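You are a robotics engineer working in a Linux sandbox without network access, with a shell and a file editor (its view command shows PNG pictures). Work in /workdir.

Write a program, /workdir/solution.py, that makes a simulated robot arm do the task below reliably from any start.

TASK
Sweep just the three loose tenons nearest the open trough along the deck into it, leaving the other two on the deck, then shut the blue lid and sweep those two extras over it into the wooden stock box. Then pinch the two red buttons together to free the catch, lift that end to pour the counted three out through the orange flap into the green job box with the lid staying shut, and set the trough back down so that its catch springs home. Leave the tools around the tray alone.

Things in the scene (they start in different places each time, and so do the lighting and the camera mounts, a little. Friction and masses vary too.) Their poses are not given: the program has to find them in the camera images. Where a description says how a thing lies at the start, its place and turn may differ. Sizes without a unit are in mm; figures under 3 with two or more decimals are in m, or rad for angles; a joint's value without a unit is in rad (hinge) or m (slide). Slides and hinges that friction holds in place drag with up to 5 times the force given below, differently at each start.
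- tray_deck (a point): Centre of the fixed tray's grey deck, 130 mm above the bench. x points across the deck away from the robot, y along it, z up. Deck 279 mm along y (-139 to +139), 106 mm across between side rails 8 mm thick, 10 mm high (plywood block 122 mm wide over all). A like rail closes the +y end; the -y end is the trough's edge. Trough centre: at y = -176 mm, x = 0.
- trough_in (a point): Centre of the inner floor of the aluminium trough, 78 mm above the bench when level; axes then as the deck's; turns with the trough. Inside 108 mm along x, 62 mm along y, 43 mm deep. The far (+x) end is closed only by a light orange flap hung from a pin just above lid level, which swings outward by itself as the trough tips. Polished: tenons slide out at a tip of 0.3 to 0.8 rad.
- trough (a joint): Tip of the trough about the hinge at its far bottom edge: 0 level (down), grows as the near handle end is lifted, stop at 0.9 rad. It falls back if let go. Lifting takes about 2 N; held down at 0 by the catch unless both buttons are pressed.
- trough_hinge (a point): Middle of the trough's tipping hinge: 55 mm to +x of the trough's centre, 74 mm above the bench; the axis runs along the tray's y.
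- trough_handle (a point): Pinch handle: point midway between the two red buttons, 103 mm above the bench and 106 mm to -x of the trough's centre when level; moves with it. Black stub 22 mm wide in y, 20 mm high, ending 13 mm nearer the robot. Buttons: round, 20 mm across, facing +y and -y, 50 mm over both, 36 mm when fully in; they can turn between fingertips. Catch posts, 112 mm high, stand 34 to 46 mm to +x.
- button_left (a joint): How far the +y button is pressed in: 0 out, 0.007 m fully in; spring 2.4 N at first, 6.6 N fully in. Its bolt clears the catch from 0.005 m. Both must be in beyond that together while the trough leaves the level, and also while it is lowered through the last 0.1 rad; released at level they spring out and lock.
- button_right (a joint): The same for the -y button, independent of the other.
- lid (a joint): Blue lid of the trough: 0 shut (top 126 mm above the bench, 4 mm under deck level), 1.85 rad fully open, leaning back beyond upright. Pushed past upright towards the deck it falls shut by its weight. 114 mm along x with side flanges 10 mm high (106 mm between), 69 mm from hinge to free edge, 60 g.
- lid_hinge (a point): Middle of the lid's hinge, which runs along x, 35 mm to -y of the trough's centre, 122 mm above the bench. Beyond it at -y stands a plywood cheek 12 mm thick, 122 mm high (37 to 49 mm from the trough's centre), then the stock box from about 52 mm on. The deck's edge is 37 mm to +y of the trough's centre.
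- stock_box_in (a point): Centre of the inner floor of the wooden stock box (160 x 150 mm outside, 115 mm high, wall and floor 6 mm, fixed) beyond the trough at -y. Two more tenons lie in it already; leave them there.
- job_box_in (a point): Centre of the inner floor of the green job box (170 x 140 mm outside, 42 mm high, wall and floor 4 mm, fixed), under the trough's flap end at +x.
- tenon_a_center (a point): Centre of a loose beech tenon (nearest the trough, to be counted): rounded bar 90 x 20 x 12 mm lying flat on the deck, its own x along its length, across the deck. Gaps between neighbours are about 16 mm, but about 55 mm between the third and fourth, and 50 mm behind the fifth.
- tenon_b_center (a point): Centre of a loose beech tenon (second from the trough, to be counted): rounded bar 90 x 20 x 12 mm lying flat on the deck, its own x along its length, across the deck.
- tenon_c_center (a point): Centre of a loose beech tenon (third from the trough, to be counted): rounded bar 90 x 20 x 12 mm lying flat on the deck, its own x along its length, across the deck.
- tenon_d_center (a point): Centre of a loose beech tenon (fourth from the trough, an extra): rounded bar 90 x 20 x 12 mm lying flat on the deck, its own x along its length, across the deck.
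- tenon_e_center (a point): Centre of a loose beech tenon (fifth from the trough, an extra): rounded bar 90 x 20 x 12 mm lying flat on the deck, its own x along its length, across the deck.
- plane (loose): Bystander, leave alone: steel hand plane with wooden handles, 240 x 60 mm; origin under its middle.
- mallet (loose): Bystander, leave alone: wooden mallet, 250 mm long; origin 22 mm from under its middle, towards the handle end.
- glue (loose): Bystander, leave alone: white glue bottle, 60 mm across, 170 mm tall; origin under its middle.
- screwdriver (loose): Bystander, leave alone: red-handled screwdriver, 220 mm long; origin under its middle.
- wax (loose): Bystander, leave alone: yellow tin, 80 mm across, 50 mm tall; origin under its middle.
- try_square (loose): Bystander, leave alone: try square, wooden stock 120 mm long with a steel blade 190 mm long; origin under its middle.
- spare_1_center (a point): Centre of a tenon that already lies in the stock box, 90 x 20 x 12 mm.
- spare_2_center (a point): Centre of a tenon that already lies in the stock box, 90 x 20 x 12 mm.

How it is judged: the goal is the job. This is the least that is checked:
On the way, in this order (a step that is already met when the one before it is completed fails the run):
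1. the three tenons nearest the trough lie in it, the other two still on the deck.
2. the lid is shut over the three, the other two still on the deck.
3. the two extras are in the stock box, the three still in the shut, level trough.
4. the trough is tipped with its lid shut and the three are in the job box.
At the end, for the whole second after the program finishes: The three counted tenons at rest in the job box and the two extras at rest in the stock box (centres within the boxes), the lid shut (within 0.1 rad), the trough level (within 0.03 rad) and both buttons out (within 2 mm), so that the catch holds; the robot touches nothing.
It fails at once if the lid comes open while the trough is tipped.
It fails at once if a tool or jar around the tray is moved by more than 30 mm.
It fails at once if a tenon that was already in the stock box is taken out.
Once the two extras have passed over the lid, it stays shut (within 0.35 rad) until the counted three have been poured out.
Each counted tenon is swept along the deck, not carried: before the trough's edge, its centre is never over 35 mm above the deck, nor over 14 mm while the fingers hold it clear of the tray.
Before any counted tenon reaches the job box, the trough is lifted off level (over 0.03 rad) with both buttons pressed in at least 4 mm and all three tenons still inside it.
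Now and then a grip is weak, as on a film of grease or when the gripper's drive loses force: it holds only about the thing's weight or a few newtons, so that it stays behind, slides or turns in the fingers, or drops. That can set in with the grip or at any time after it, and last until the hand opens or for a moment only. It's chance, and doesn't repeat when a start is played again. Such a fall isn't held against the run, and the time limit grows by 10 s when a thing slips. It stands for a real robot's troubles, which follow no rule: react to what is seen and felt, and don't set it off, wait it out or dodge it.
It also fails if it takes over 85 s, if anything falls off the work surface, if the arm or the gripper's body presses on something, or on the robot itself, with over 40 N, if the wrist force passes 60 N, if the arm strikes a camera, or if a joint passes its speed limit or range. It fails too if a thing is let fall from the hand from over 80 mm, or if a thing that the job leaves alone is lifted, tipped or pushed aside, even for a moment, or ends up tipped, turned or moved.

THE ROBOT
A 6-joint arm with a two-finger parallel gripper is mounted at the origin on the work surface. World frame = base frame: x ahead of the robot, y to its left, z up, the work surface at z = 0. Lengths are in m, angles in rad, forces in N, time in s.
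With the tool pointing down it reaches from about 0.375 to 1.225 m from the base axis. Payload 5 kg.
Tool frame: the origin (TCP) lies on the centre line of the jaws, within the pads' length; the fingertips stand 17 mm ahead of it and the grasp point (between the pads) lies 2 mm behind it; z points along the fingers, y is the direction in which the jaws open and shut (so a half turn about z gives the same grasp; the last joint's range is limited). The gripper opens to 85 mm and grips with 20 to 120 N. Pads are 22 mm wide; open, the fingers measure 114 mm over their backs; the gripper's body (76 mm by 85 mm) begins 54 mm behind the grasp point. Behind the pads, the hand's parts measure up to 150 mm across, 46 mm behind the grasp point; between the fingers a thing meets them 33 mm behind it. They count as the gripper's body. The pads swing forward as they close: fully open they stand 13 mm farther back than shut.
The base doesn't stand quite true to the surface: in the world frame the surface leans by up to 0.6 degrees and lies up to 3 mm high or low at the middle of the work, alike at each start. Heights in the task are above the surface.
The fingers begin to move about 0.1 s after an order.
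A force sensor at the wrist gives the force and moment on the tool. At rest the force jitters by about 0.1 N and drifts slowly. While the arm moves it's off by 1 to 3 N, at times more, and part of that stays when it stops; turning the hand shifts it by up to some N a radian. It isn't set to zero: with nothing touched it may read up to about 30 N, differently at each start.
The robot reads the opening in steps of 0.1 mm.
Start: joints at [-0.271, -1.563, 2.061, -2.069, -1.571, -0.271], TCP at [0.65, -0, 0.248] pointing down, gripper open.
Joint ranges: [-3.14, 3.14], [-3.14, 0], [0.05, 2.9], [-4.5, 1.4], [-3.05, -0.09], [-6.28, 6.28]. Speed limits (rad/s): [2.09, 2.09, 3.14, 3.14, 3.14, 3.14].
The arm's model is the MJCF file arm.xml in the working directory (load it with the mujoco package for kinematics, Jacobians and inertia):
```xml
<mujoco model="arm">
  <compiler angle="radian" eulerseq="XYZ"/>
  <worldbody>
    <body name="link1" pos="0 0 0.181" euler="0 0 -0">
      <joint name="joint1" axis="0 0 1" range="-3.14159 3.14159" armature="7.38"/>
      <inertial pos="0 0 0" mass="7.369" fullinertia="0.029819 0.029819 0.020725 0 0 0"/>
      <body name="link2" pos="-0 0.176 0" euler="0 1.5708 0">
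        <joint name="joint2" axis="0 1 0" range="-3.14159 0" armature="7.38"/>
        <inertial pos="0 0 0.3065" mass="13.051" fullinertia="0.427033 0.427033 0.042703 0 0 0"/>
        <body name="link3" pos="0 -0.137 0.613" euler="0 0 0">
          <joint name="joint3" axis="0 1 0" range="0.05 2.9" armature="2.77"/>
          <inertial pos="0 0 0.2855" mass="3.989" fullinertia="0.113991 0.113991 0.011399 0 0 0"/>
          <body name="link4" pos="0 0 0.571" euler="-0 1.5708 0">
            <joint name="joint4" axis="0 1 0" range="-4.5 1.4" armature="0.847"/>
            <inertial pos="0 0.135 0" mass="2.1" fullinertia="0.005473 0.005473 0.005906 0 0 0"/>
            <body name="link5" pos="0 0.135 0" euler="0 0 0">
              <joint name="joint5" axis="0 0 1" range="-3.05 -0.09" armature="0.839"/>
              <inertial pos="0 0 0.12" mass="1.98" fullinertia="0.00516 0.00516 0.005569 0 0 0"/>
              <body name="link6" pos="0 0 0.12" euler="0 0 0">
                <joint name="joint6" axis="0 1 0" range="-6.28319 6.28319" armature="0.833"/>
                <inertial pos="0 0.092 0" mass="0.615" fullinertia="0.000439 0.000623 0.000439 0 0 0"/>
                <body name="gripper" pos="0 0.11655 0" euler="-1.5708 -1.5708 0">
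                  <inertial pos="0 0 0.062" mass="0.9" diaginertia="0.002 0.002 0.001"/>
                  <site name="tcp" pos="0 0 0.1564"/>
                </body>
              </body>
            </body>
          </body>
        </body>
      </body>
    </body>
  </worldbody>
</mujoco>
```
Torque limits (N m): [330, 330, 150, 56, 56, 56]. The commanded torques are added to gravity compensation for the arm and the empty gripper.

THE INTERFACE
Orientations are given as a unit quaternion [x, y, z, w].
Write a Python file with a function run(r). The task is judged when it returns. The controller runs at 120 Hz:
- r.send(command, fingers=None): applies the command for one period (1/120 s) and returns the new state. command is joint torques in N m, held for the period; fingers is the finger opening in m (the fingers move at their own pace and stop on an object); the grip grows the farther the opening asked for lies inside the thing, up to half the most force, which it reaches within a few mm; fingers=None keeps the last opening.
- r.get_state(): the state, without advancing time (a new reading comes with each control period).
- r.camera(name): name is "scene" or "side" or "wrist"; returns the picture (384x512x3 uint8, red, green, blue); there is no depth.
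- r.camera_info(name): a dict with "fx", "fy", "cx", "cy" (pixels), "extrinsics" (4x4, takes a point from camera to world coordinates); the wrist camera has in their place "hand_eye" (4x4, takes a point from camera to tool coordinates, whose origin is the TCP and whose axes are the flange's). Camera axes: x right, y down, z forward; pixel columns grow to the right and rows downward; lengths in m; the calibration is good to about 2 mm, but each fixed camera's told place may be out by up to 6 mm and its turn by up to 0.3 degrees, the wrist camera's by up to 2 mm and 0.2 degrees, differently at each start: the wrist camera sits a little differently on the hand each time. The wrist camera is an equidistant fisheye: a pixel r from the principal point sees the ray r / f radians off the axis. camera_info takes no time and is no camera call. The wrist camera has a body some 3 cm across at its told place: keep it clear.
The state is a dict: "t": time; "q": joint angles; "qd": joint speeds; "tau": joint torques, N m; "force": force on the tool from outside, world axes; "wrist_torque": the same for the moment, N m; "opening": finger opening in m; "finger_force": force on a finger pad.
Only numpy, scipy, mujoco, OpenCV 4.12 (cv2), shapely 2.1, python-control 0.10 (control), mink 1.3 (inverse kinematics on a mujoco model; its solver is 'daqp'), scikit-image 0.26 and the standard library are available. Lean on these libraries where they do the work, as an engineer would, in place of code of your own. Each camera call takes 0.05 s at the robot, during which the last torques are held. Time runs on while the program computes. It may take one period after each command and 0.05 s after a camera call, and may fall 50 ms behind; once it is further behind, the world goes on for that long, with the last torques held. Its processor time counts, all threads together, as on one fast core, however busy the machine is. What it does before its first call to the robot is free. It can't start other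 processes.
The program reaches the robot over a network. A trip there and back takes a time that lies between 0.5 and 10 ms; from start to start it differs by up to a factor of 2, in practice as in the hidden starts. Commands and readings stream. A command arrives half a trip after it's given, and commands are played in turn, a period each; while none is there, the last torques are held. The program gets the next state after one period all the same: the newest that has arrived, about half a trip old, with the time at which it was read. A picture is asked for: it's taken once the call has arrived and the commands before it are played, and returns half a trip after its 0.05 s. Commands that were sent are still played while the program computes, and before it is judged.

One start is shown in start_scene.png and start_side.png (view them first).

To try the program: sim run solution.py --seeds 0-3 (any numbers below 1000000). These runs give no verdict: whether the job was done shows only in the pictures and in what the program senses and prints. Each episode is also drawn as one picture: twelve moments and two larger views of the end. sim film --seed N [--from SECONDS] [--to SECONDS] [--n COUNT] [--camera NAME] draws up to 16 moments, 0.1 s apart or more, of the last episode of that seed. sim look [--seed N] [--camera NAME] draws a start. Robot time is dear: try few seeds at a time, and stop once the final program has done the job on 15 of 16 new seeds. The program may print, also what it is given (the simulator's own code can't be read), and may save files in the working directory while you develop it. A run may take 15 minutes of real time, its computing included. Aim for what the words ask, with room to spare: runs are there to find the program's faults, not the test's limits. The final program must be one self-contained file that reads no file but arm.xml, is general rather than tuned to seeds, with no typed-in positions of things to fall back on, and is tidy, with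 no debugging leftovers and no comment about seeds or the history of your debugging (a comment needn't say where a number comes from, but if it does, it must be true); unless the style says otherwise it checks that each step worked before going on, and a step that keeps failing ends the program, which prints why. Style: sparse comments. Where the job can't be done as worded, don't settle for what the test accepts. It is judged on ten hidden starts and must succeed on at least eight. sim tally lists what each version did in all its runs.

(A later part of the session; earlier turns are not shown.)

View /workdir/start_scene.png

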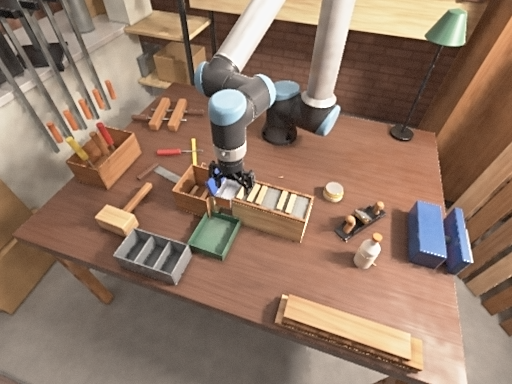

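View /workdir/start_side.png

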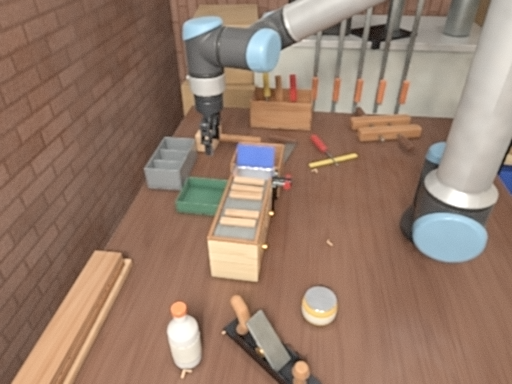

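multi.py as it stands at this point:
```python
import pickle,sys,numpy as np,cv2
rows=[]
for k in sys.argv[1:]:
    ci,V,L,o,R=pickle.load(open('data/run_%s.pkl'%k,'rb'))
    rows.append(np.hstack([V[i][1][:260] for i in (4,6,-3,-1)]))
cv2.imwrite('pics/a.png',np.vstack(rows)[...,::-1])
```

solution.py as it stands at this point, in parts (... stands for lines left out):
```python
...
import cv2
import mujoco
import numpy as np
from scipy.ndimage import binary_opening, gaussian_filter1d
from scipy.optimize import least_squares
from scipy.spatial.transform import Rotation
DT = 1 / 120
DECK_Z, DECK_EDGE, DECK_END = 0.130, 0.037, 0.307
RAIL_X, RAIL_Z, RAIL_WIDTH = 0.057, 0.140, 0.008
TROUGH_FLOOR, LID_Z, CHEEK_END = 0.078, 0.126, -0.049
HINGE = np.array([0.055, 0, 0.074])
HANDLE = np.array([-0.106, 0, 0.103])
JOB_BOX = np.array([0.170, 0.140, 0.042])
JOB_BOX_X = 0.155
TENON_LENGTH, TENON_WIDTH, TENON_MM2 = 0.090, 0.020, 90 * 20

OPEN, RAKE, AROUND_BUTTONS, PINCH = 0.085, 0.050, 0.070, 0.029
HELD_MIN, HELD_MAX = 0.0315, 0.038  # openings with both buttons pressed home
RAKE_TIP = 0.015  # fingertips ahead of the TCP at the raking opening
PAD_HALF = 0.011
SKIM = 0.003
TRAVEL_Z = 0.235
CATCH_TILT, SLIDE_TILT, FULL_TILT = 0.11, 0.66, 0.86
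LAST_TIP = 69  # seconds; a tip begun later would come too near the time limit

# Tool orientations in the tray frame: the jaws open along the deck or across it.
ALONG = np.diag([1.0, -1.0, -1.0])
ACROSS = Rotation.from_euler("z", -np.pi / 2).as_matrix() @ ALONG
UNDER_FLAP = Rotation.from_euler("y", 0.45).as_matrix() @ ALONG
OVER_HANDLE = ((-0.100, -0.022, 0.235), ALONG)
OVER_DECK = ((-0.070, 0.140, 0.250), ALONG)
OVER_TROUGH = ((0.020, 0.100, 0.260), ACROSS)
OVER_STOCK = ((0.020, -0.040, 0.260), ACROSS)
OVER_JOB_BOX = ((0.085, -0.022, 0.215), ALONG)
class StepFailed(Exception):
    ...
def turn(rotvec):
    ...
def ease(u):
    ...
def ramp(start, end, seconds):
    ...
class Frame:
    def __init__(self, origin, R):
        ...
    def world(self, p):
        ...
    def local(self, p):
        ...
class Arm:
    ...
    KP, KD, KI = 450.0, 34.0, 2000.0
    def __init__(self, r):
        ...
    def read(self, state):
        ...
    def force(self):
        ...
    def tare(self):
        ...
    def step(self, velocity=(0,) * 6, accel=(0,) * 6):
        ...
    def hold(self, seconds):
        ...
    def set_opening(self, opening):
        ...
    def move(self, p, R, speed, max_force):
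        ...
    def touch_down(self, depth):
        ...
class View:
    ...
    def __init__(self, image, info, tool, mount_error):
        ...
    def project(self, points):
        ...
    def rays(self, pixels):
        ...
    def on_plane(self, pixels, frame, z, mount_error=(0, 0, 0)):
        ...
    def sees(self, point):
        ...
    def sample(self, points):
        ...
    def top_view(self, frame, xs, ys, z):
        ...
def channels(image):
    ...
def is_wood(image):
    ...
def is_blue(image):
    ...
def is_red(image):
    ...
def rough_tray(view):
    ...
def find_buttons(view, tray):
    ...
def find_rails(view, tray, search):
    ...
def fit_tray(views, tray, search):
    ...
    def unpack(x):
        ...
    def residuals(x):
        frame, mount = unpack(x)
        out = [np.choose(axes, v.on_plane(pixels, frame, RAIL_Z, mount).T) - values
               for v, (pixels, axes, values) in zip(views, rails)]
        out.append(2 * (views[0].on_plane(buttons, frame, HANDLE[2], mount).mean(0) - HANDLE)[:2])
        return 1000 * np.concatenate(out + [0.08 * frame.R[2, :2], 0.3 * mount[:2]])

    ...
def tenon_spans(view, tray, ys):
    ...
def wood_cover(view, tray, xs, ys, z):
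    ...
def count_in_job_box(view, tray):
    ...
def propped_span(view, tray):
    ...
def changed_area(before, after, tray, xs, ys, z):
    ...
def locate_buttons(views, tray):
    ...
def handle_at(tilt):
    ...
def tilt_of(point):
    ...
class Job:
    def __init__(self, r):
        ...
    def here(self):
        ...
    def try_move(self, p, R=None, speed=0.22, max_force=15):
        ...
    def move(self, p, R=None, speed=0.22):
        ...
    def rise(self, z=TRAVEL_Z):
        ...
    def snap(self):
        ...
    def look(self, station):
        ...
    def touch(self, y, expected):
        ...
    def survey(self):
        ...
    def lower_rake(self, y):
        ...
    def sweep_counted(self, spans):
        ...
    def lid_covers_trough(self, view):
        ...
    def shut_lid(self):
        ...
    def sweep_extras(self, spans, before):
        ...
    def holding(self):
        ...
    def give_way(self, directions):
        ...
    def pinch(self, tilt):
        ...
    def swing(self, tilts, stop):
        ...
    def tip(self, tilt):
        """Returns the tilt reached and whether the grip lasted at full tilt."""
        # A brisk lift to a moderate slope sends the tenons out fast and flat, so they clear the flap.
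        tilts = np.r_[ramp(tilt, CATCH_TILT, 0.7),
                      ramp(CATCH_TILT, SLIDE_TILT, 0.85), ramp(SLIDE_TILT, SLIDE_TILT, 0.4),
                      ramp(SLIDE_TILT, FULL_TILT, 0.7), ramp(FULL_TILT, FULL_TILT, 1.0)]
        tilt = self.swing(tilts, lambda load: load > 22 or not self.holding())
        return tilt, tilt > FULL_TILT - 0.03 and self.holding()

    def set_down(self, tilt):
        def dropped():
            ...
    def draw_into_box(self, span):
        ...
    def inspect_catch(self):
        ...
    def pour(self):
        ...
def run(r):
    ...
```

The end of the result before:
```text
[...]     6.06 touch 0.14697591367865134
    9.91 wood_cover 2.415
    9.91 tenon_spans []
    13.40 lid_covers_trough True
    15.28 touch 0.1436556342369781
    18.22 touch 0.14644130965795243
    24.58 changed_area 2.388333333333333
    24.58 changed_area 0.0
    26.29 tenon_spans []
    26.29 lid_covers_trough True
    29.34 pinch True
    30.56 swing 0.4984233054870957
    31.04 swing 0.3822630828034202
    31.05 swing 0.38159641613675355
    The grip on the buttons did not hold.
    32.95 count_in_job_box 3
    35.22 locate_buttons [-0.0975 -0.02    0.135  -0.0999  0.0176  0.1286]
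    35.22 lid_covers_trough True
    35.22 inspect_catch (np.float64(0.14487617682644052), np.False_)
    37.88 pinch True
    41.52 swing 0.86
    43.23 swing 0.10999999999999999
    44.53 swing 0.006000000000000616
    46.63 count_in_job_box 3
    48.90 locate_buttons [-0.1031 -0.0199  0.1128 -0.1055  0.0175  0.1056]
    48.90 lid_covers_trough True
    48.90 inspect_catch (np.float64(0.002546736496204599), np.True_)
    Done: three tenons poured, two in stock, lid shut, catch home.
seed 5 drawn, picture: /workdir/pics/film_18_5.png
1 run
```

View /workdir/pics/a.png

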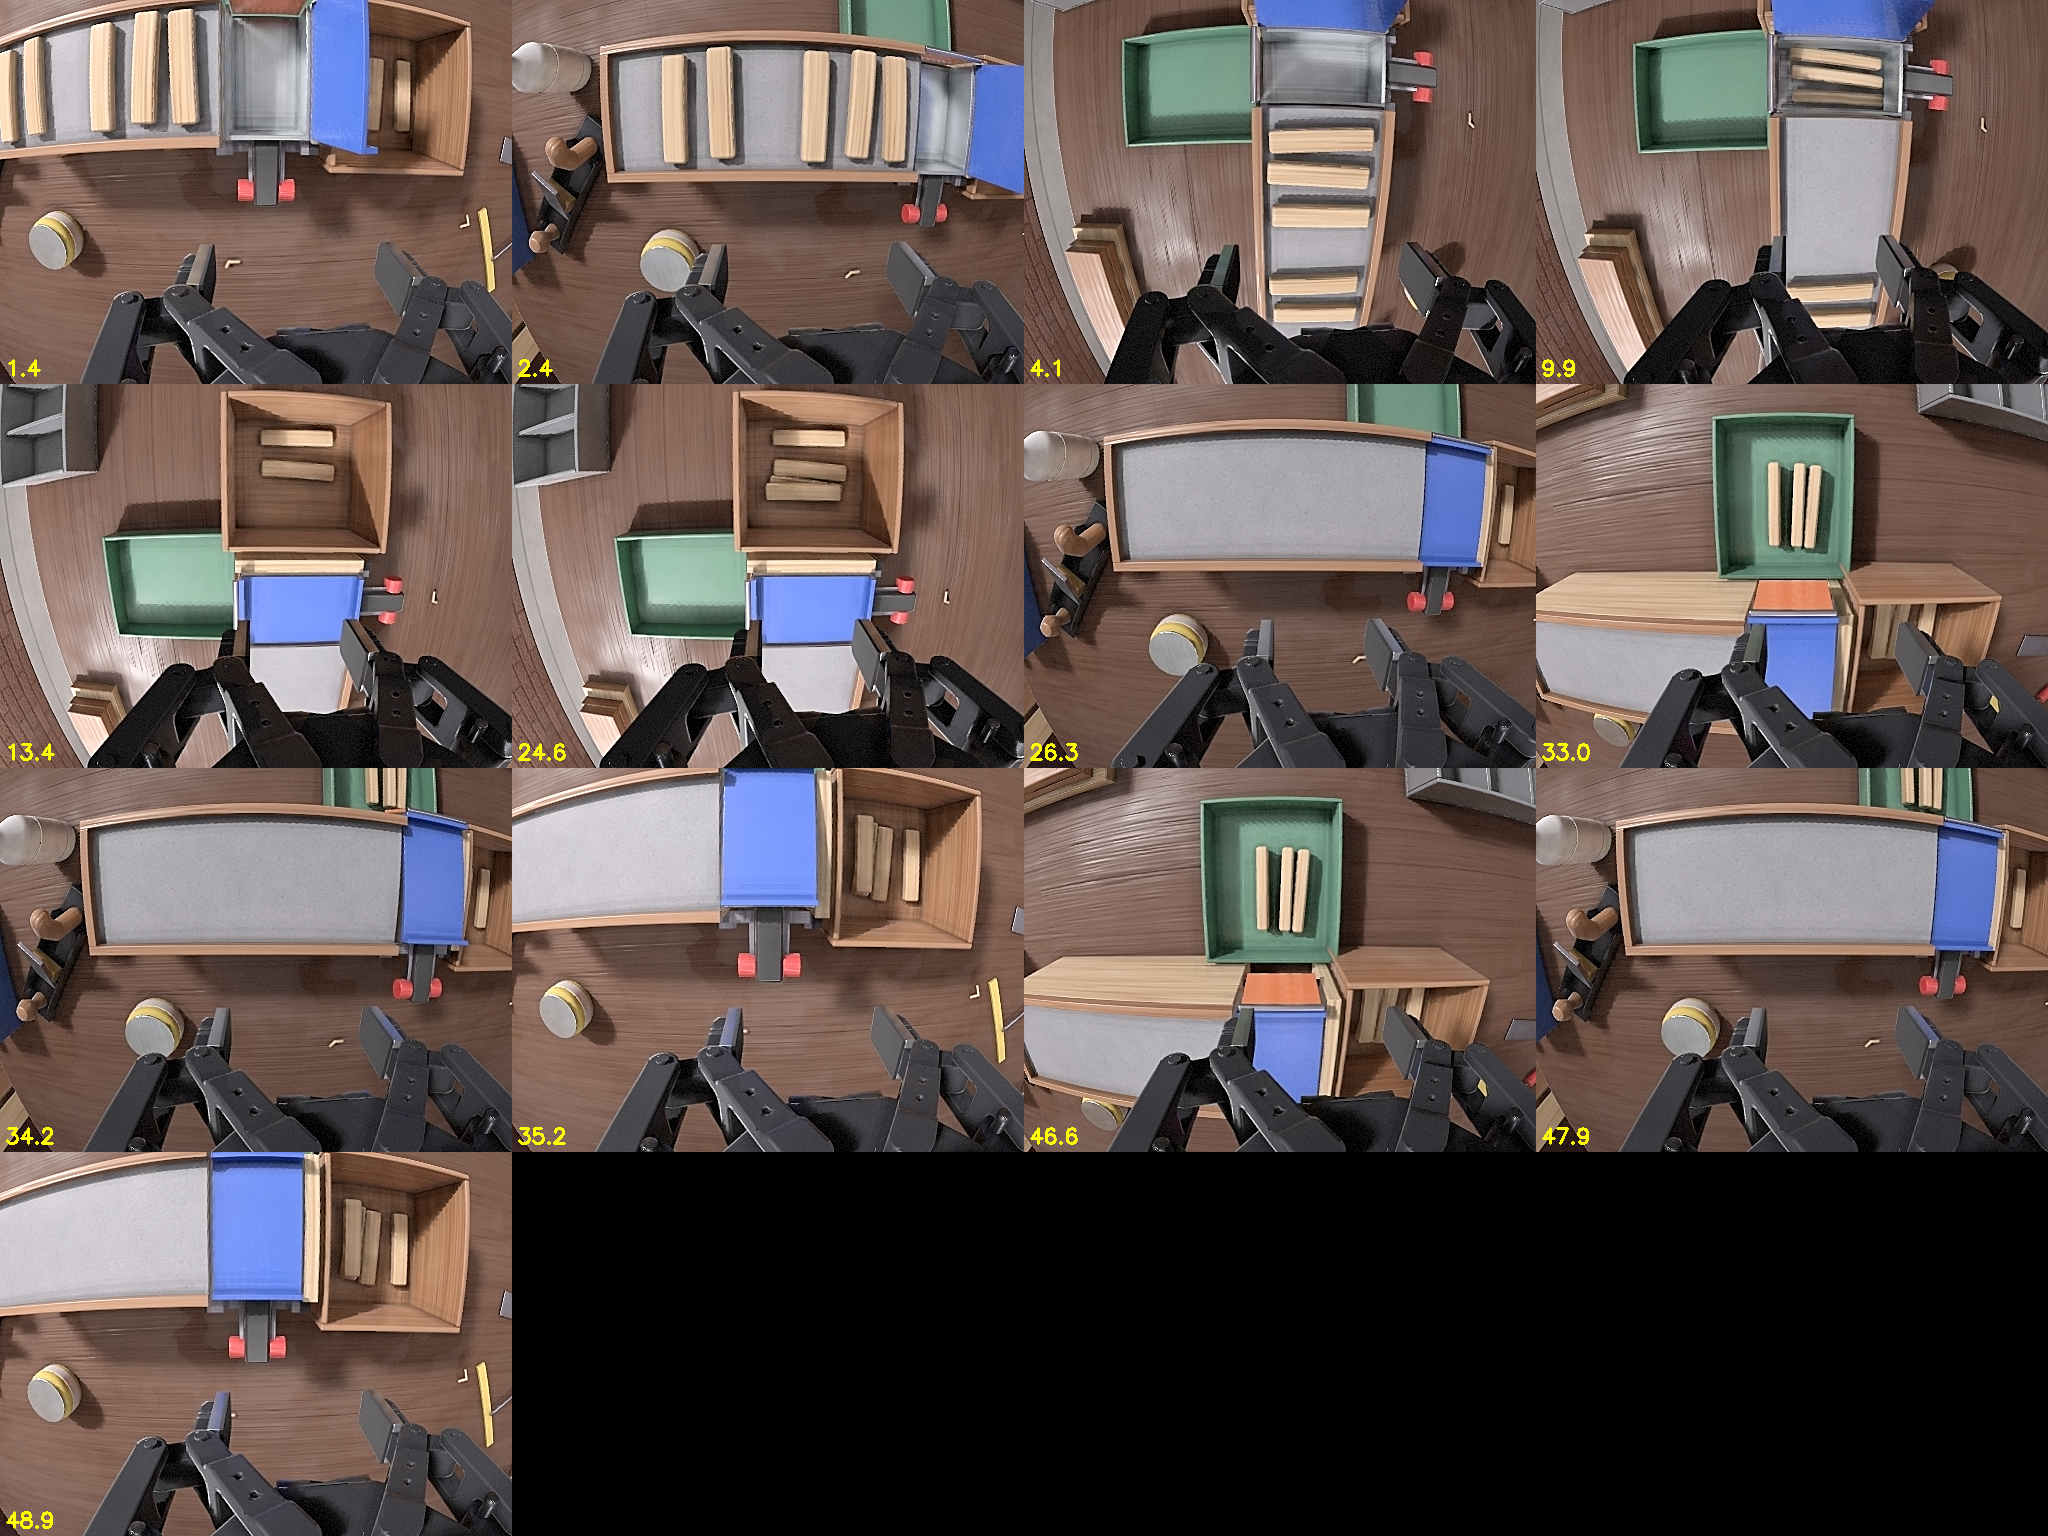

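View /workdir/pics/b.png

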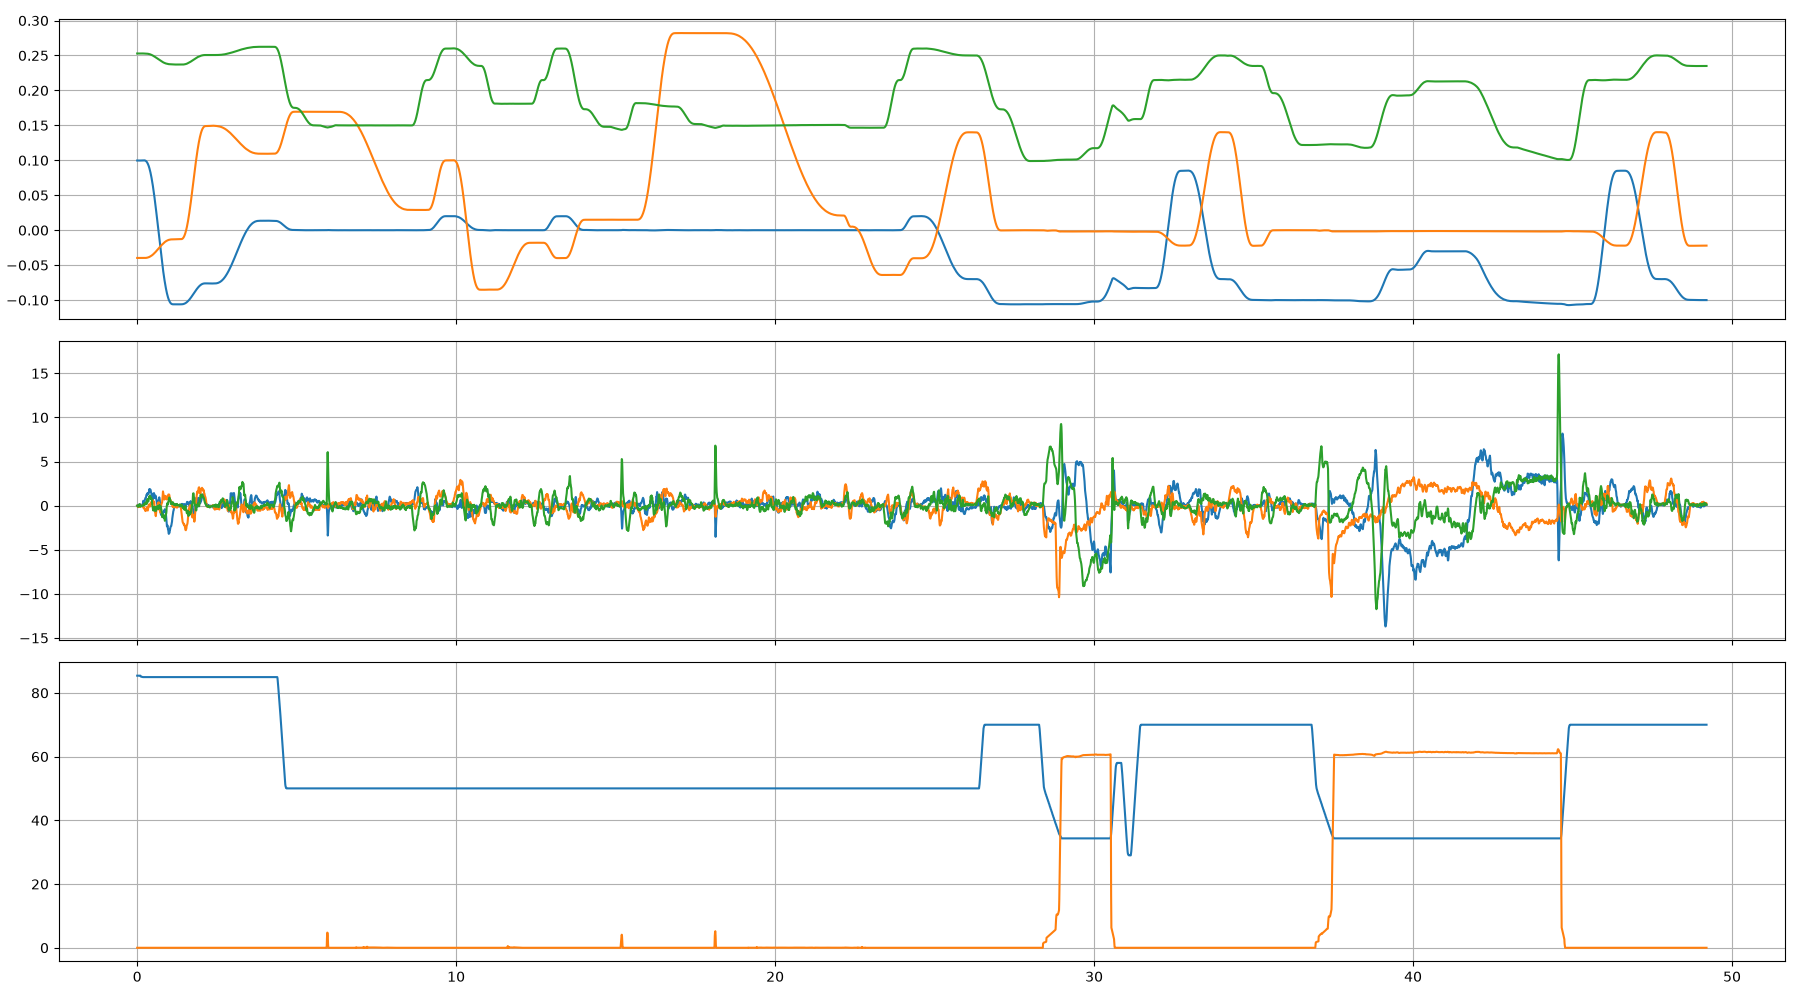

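```bash
cd /workdir; sed -i 's/= 0.11, 0.66, 0.86/= 0.16, 0.66, 0.86/; s/0.08 \* frame.R\[2, :2\]/0.2 * frame.R[2, :2]/; s/SLIDE_TILT, 0.85)/SLIDE_TILT, 0.8)/; s/-0.08 \* DT/-0.09 * DT/' solution.py
cat > ends.py <<'E'
import sys,glob,os,cv2,numpy as np
ims=[]
for s in sys.argv[1:]:
    im=cv2.imread(max(glob.glob(f'pics/film_*_{s}.png'),key=os.path.getmtime))[675:]
    a=cv2.resize(im[:260,170:520],None,fx=1.5,fy=1.5,interpolation=cv2.INTER_CUBIC);b=cv2.resize(im[60:450,680:1155],(475,390))
    ims.append(cv2.putText(np.hstack([a,b]),s,(5,380),0,1,(0,255,255),2))
cv2.imwrite('pics/a.png',np.vstack([np.hstack(ims[i:i+2]) for i in range(0,len(ims),2)]))
E
sim run solution.py --seeds 100-105; python ends.py 100 101 102 103 104 105
```

View /workdir/pics/a.png

```text
seed 100: ran (42.63 s)
  peaks (forces smoothed over 0.04 s; joint_speed as a share of its limit): {'wrist_N': 16.46, 'joint_speed': 0.6}
  printed:
    Done: three tenons poured, two in stock, lid shut, catch home.
seed 101: ran (42.78 s)
  peaks (forces smoothed over 0.04 s; joint_speed as a share of its limit): {'wrist_N': 16.72, 'joint_speed': 0.61}
  printed:
    Done: three tenons poured, two in stock, lid shut, catch home.
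seed 102: ran (42.5 s)
  peaks (forces smoothed over 0.04 s; joint_speed as a share of its limit): {'wrist_N': 15.63, 'joint_speed': 0.59}
  printed:
    Done: three tenons poured, two in stock, lid shut, catch home.
seed 103: ran (42.97 s)
  peaks (forces smoothed over 0.04 s; joint_speed as a share of its limit): {'wrist_N': 16.34, 'joint_speed': 0.63}
  printed:
    Done: three tenons poured, two in stock, lid shut, catch home.
seed 104: ran (42.71 s)
  peaks (forces smoothed over 0.04 s; joint_speed as a share of its limit): {'wrist_N': 17.2, 'joint_speed': 0.59}
  printed:
    Done: three tenons poured, two in stock, lid shut, catch home.
seed 105: ran (42.65 s)
  peaks (forces smoothed over 0.04 s; joint_speed as a share of its limit): {'wrist_N': 16.89, 'joint_speed': 0.6}
  printed:
    Done: three tenons poured, two in stock, lid shut, catch home.
seed 100 drawn, picture: /workdir/pics/film_24_100.png
seed 101 drawn, picture: /workdir/pics/film_24_101.png
seed 102 drawn, picture: /workdir/pics/film_24_102.png
seed 103 drawn, picture: /workdir/pics/film_24_103.png
seed 104 drawn, picture: /workdir/pics/film_24_104.png
seed 105 drawn, picture: /workdir/pics/film_24_105.png
6 run
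```

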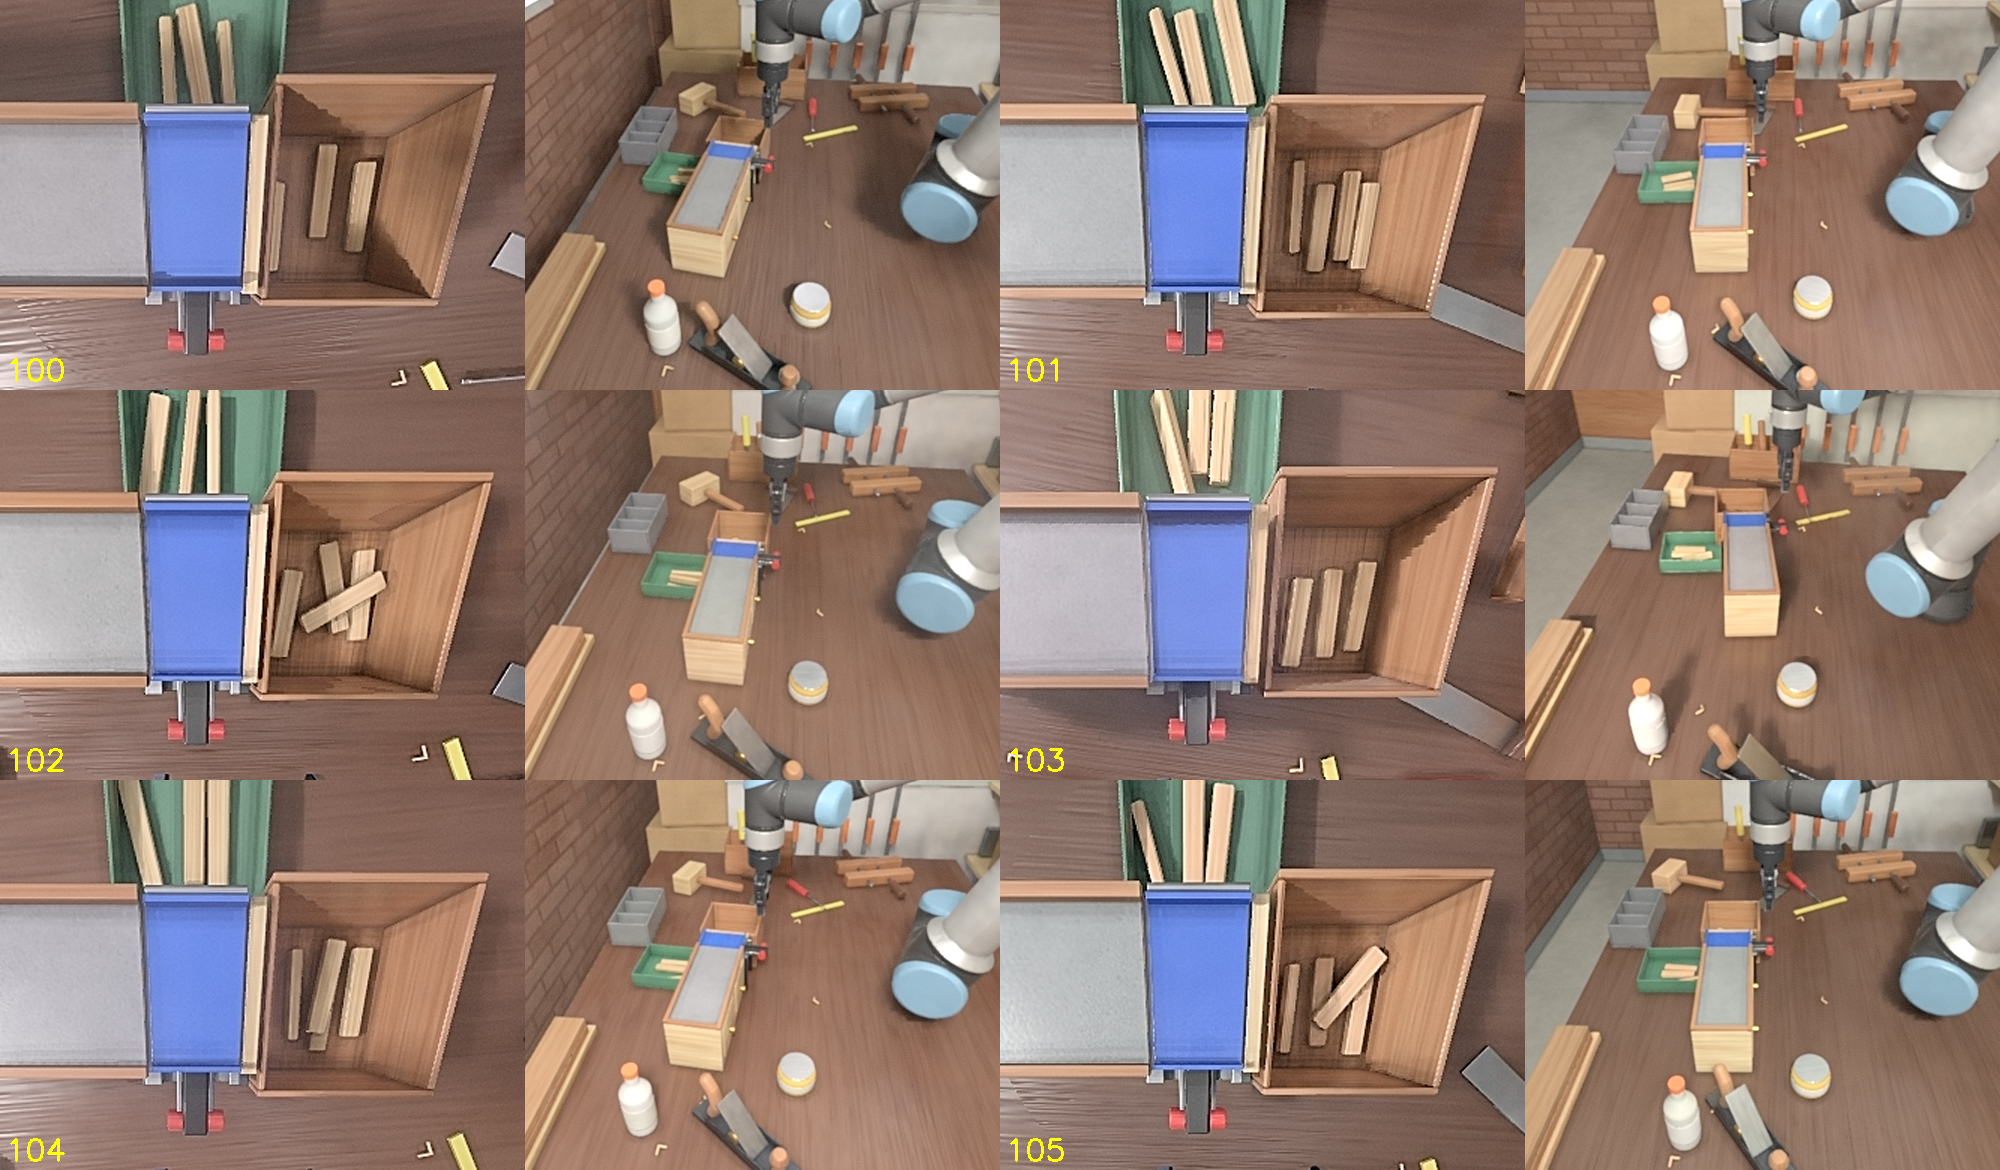

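```bash
cd /workdir; for s in 105 102; do f=$(sim film --seed $s --from 22.6 --to 23.8 --n 12 --camera wrist | cut -d' ' -f2); cp $f pics/d$s.png; done; python - <<'E'
import cv2,numpy as np
R=[]
for s in (105,102):
    im=cv2.imread(f'pics/d{s}.png');t=[cv2.resize(im[225*(i//4):225*(i//4)+150,300*(i%4)+90:300*(i%4)+230],None,fx=2.4,fy=2.4,interpolation=cv2.INTER_CUBIC) for i in range(12)]
    R+=[np.hstack(t[:6]),np.hstack(t[6:])]
cv2.imwrite('pics/a.png',np.vstack(R))
E
```

View /workdir/pics/a.png

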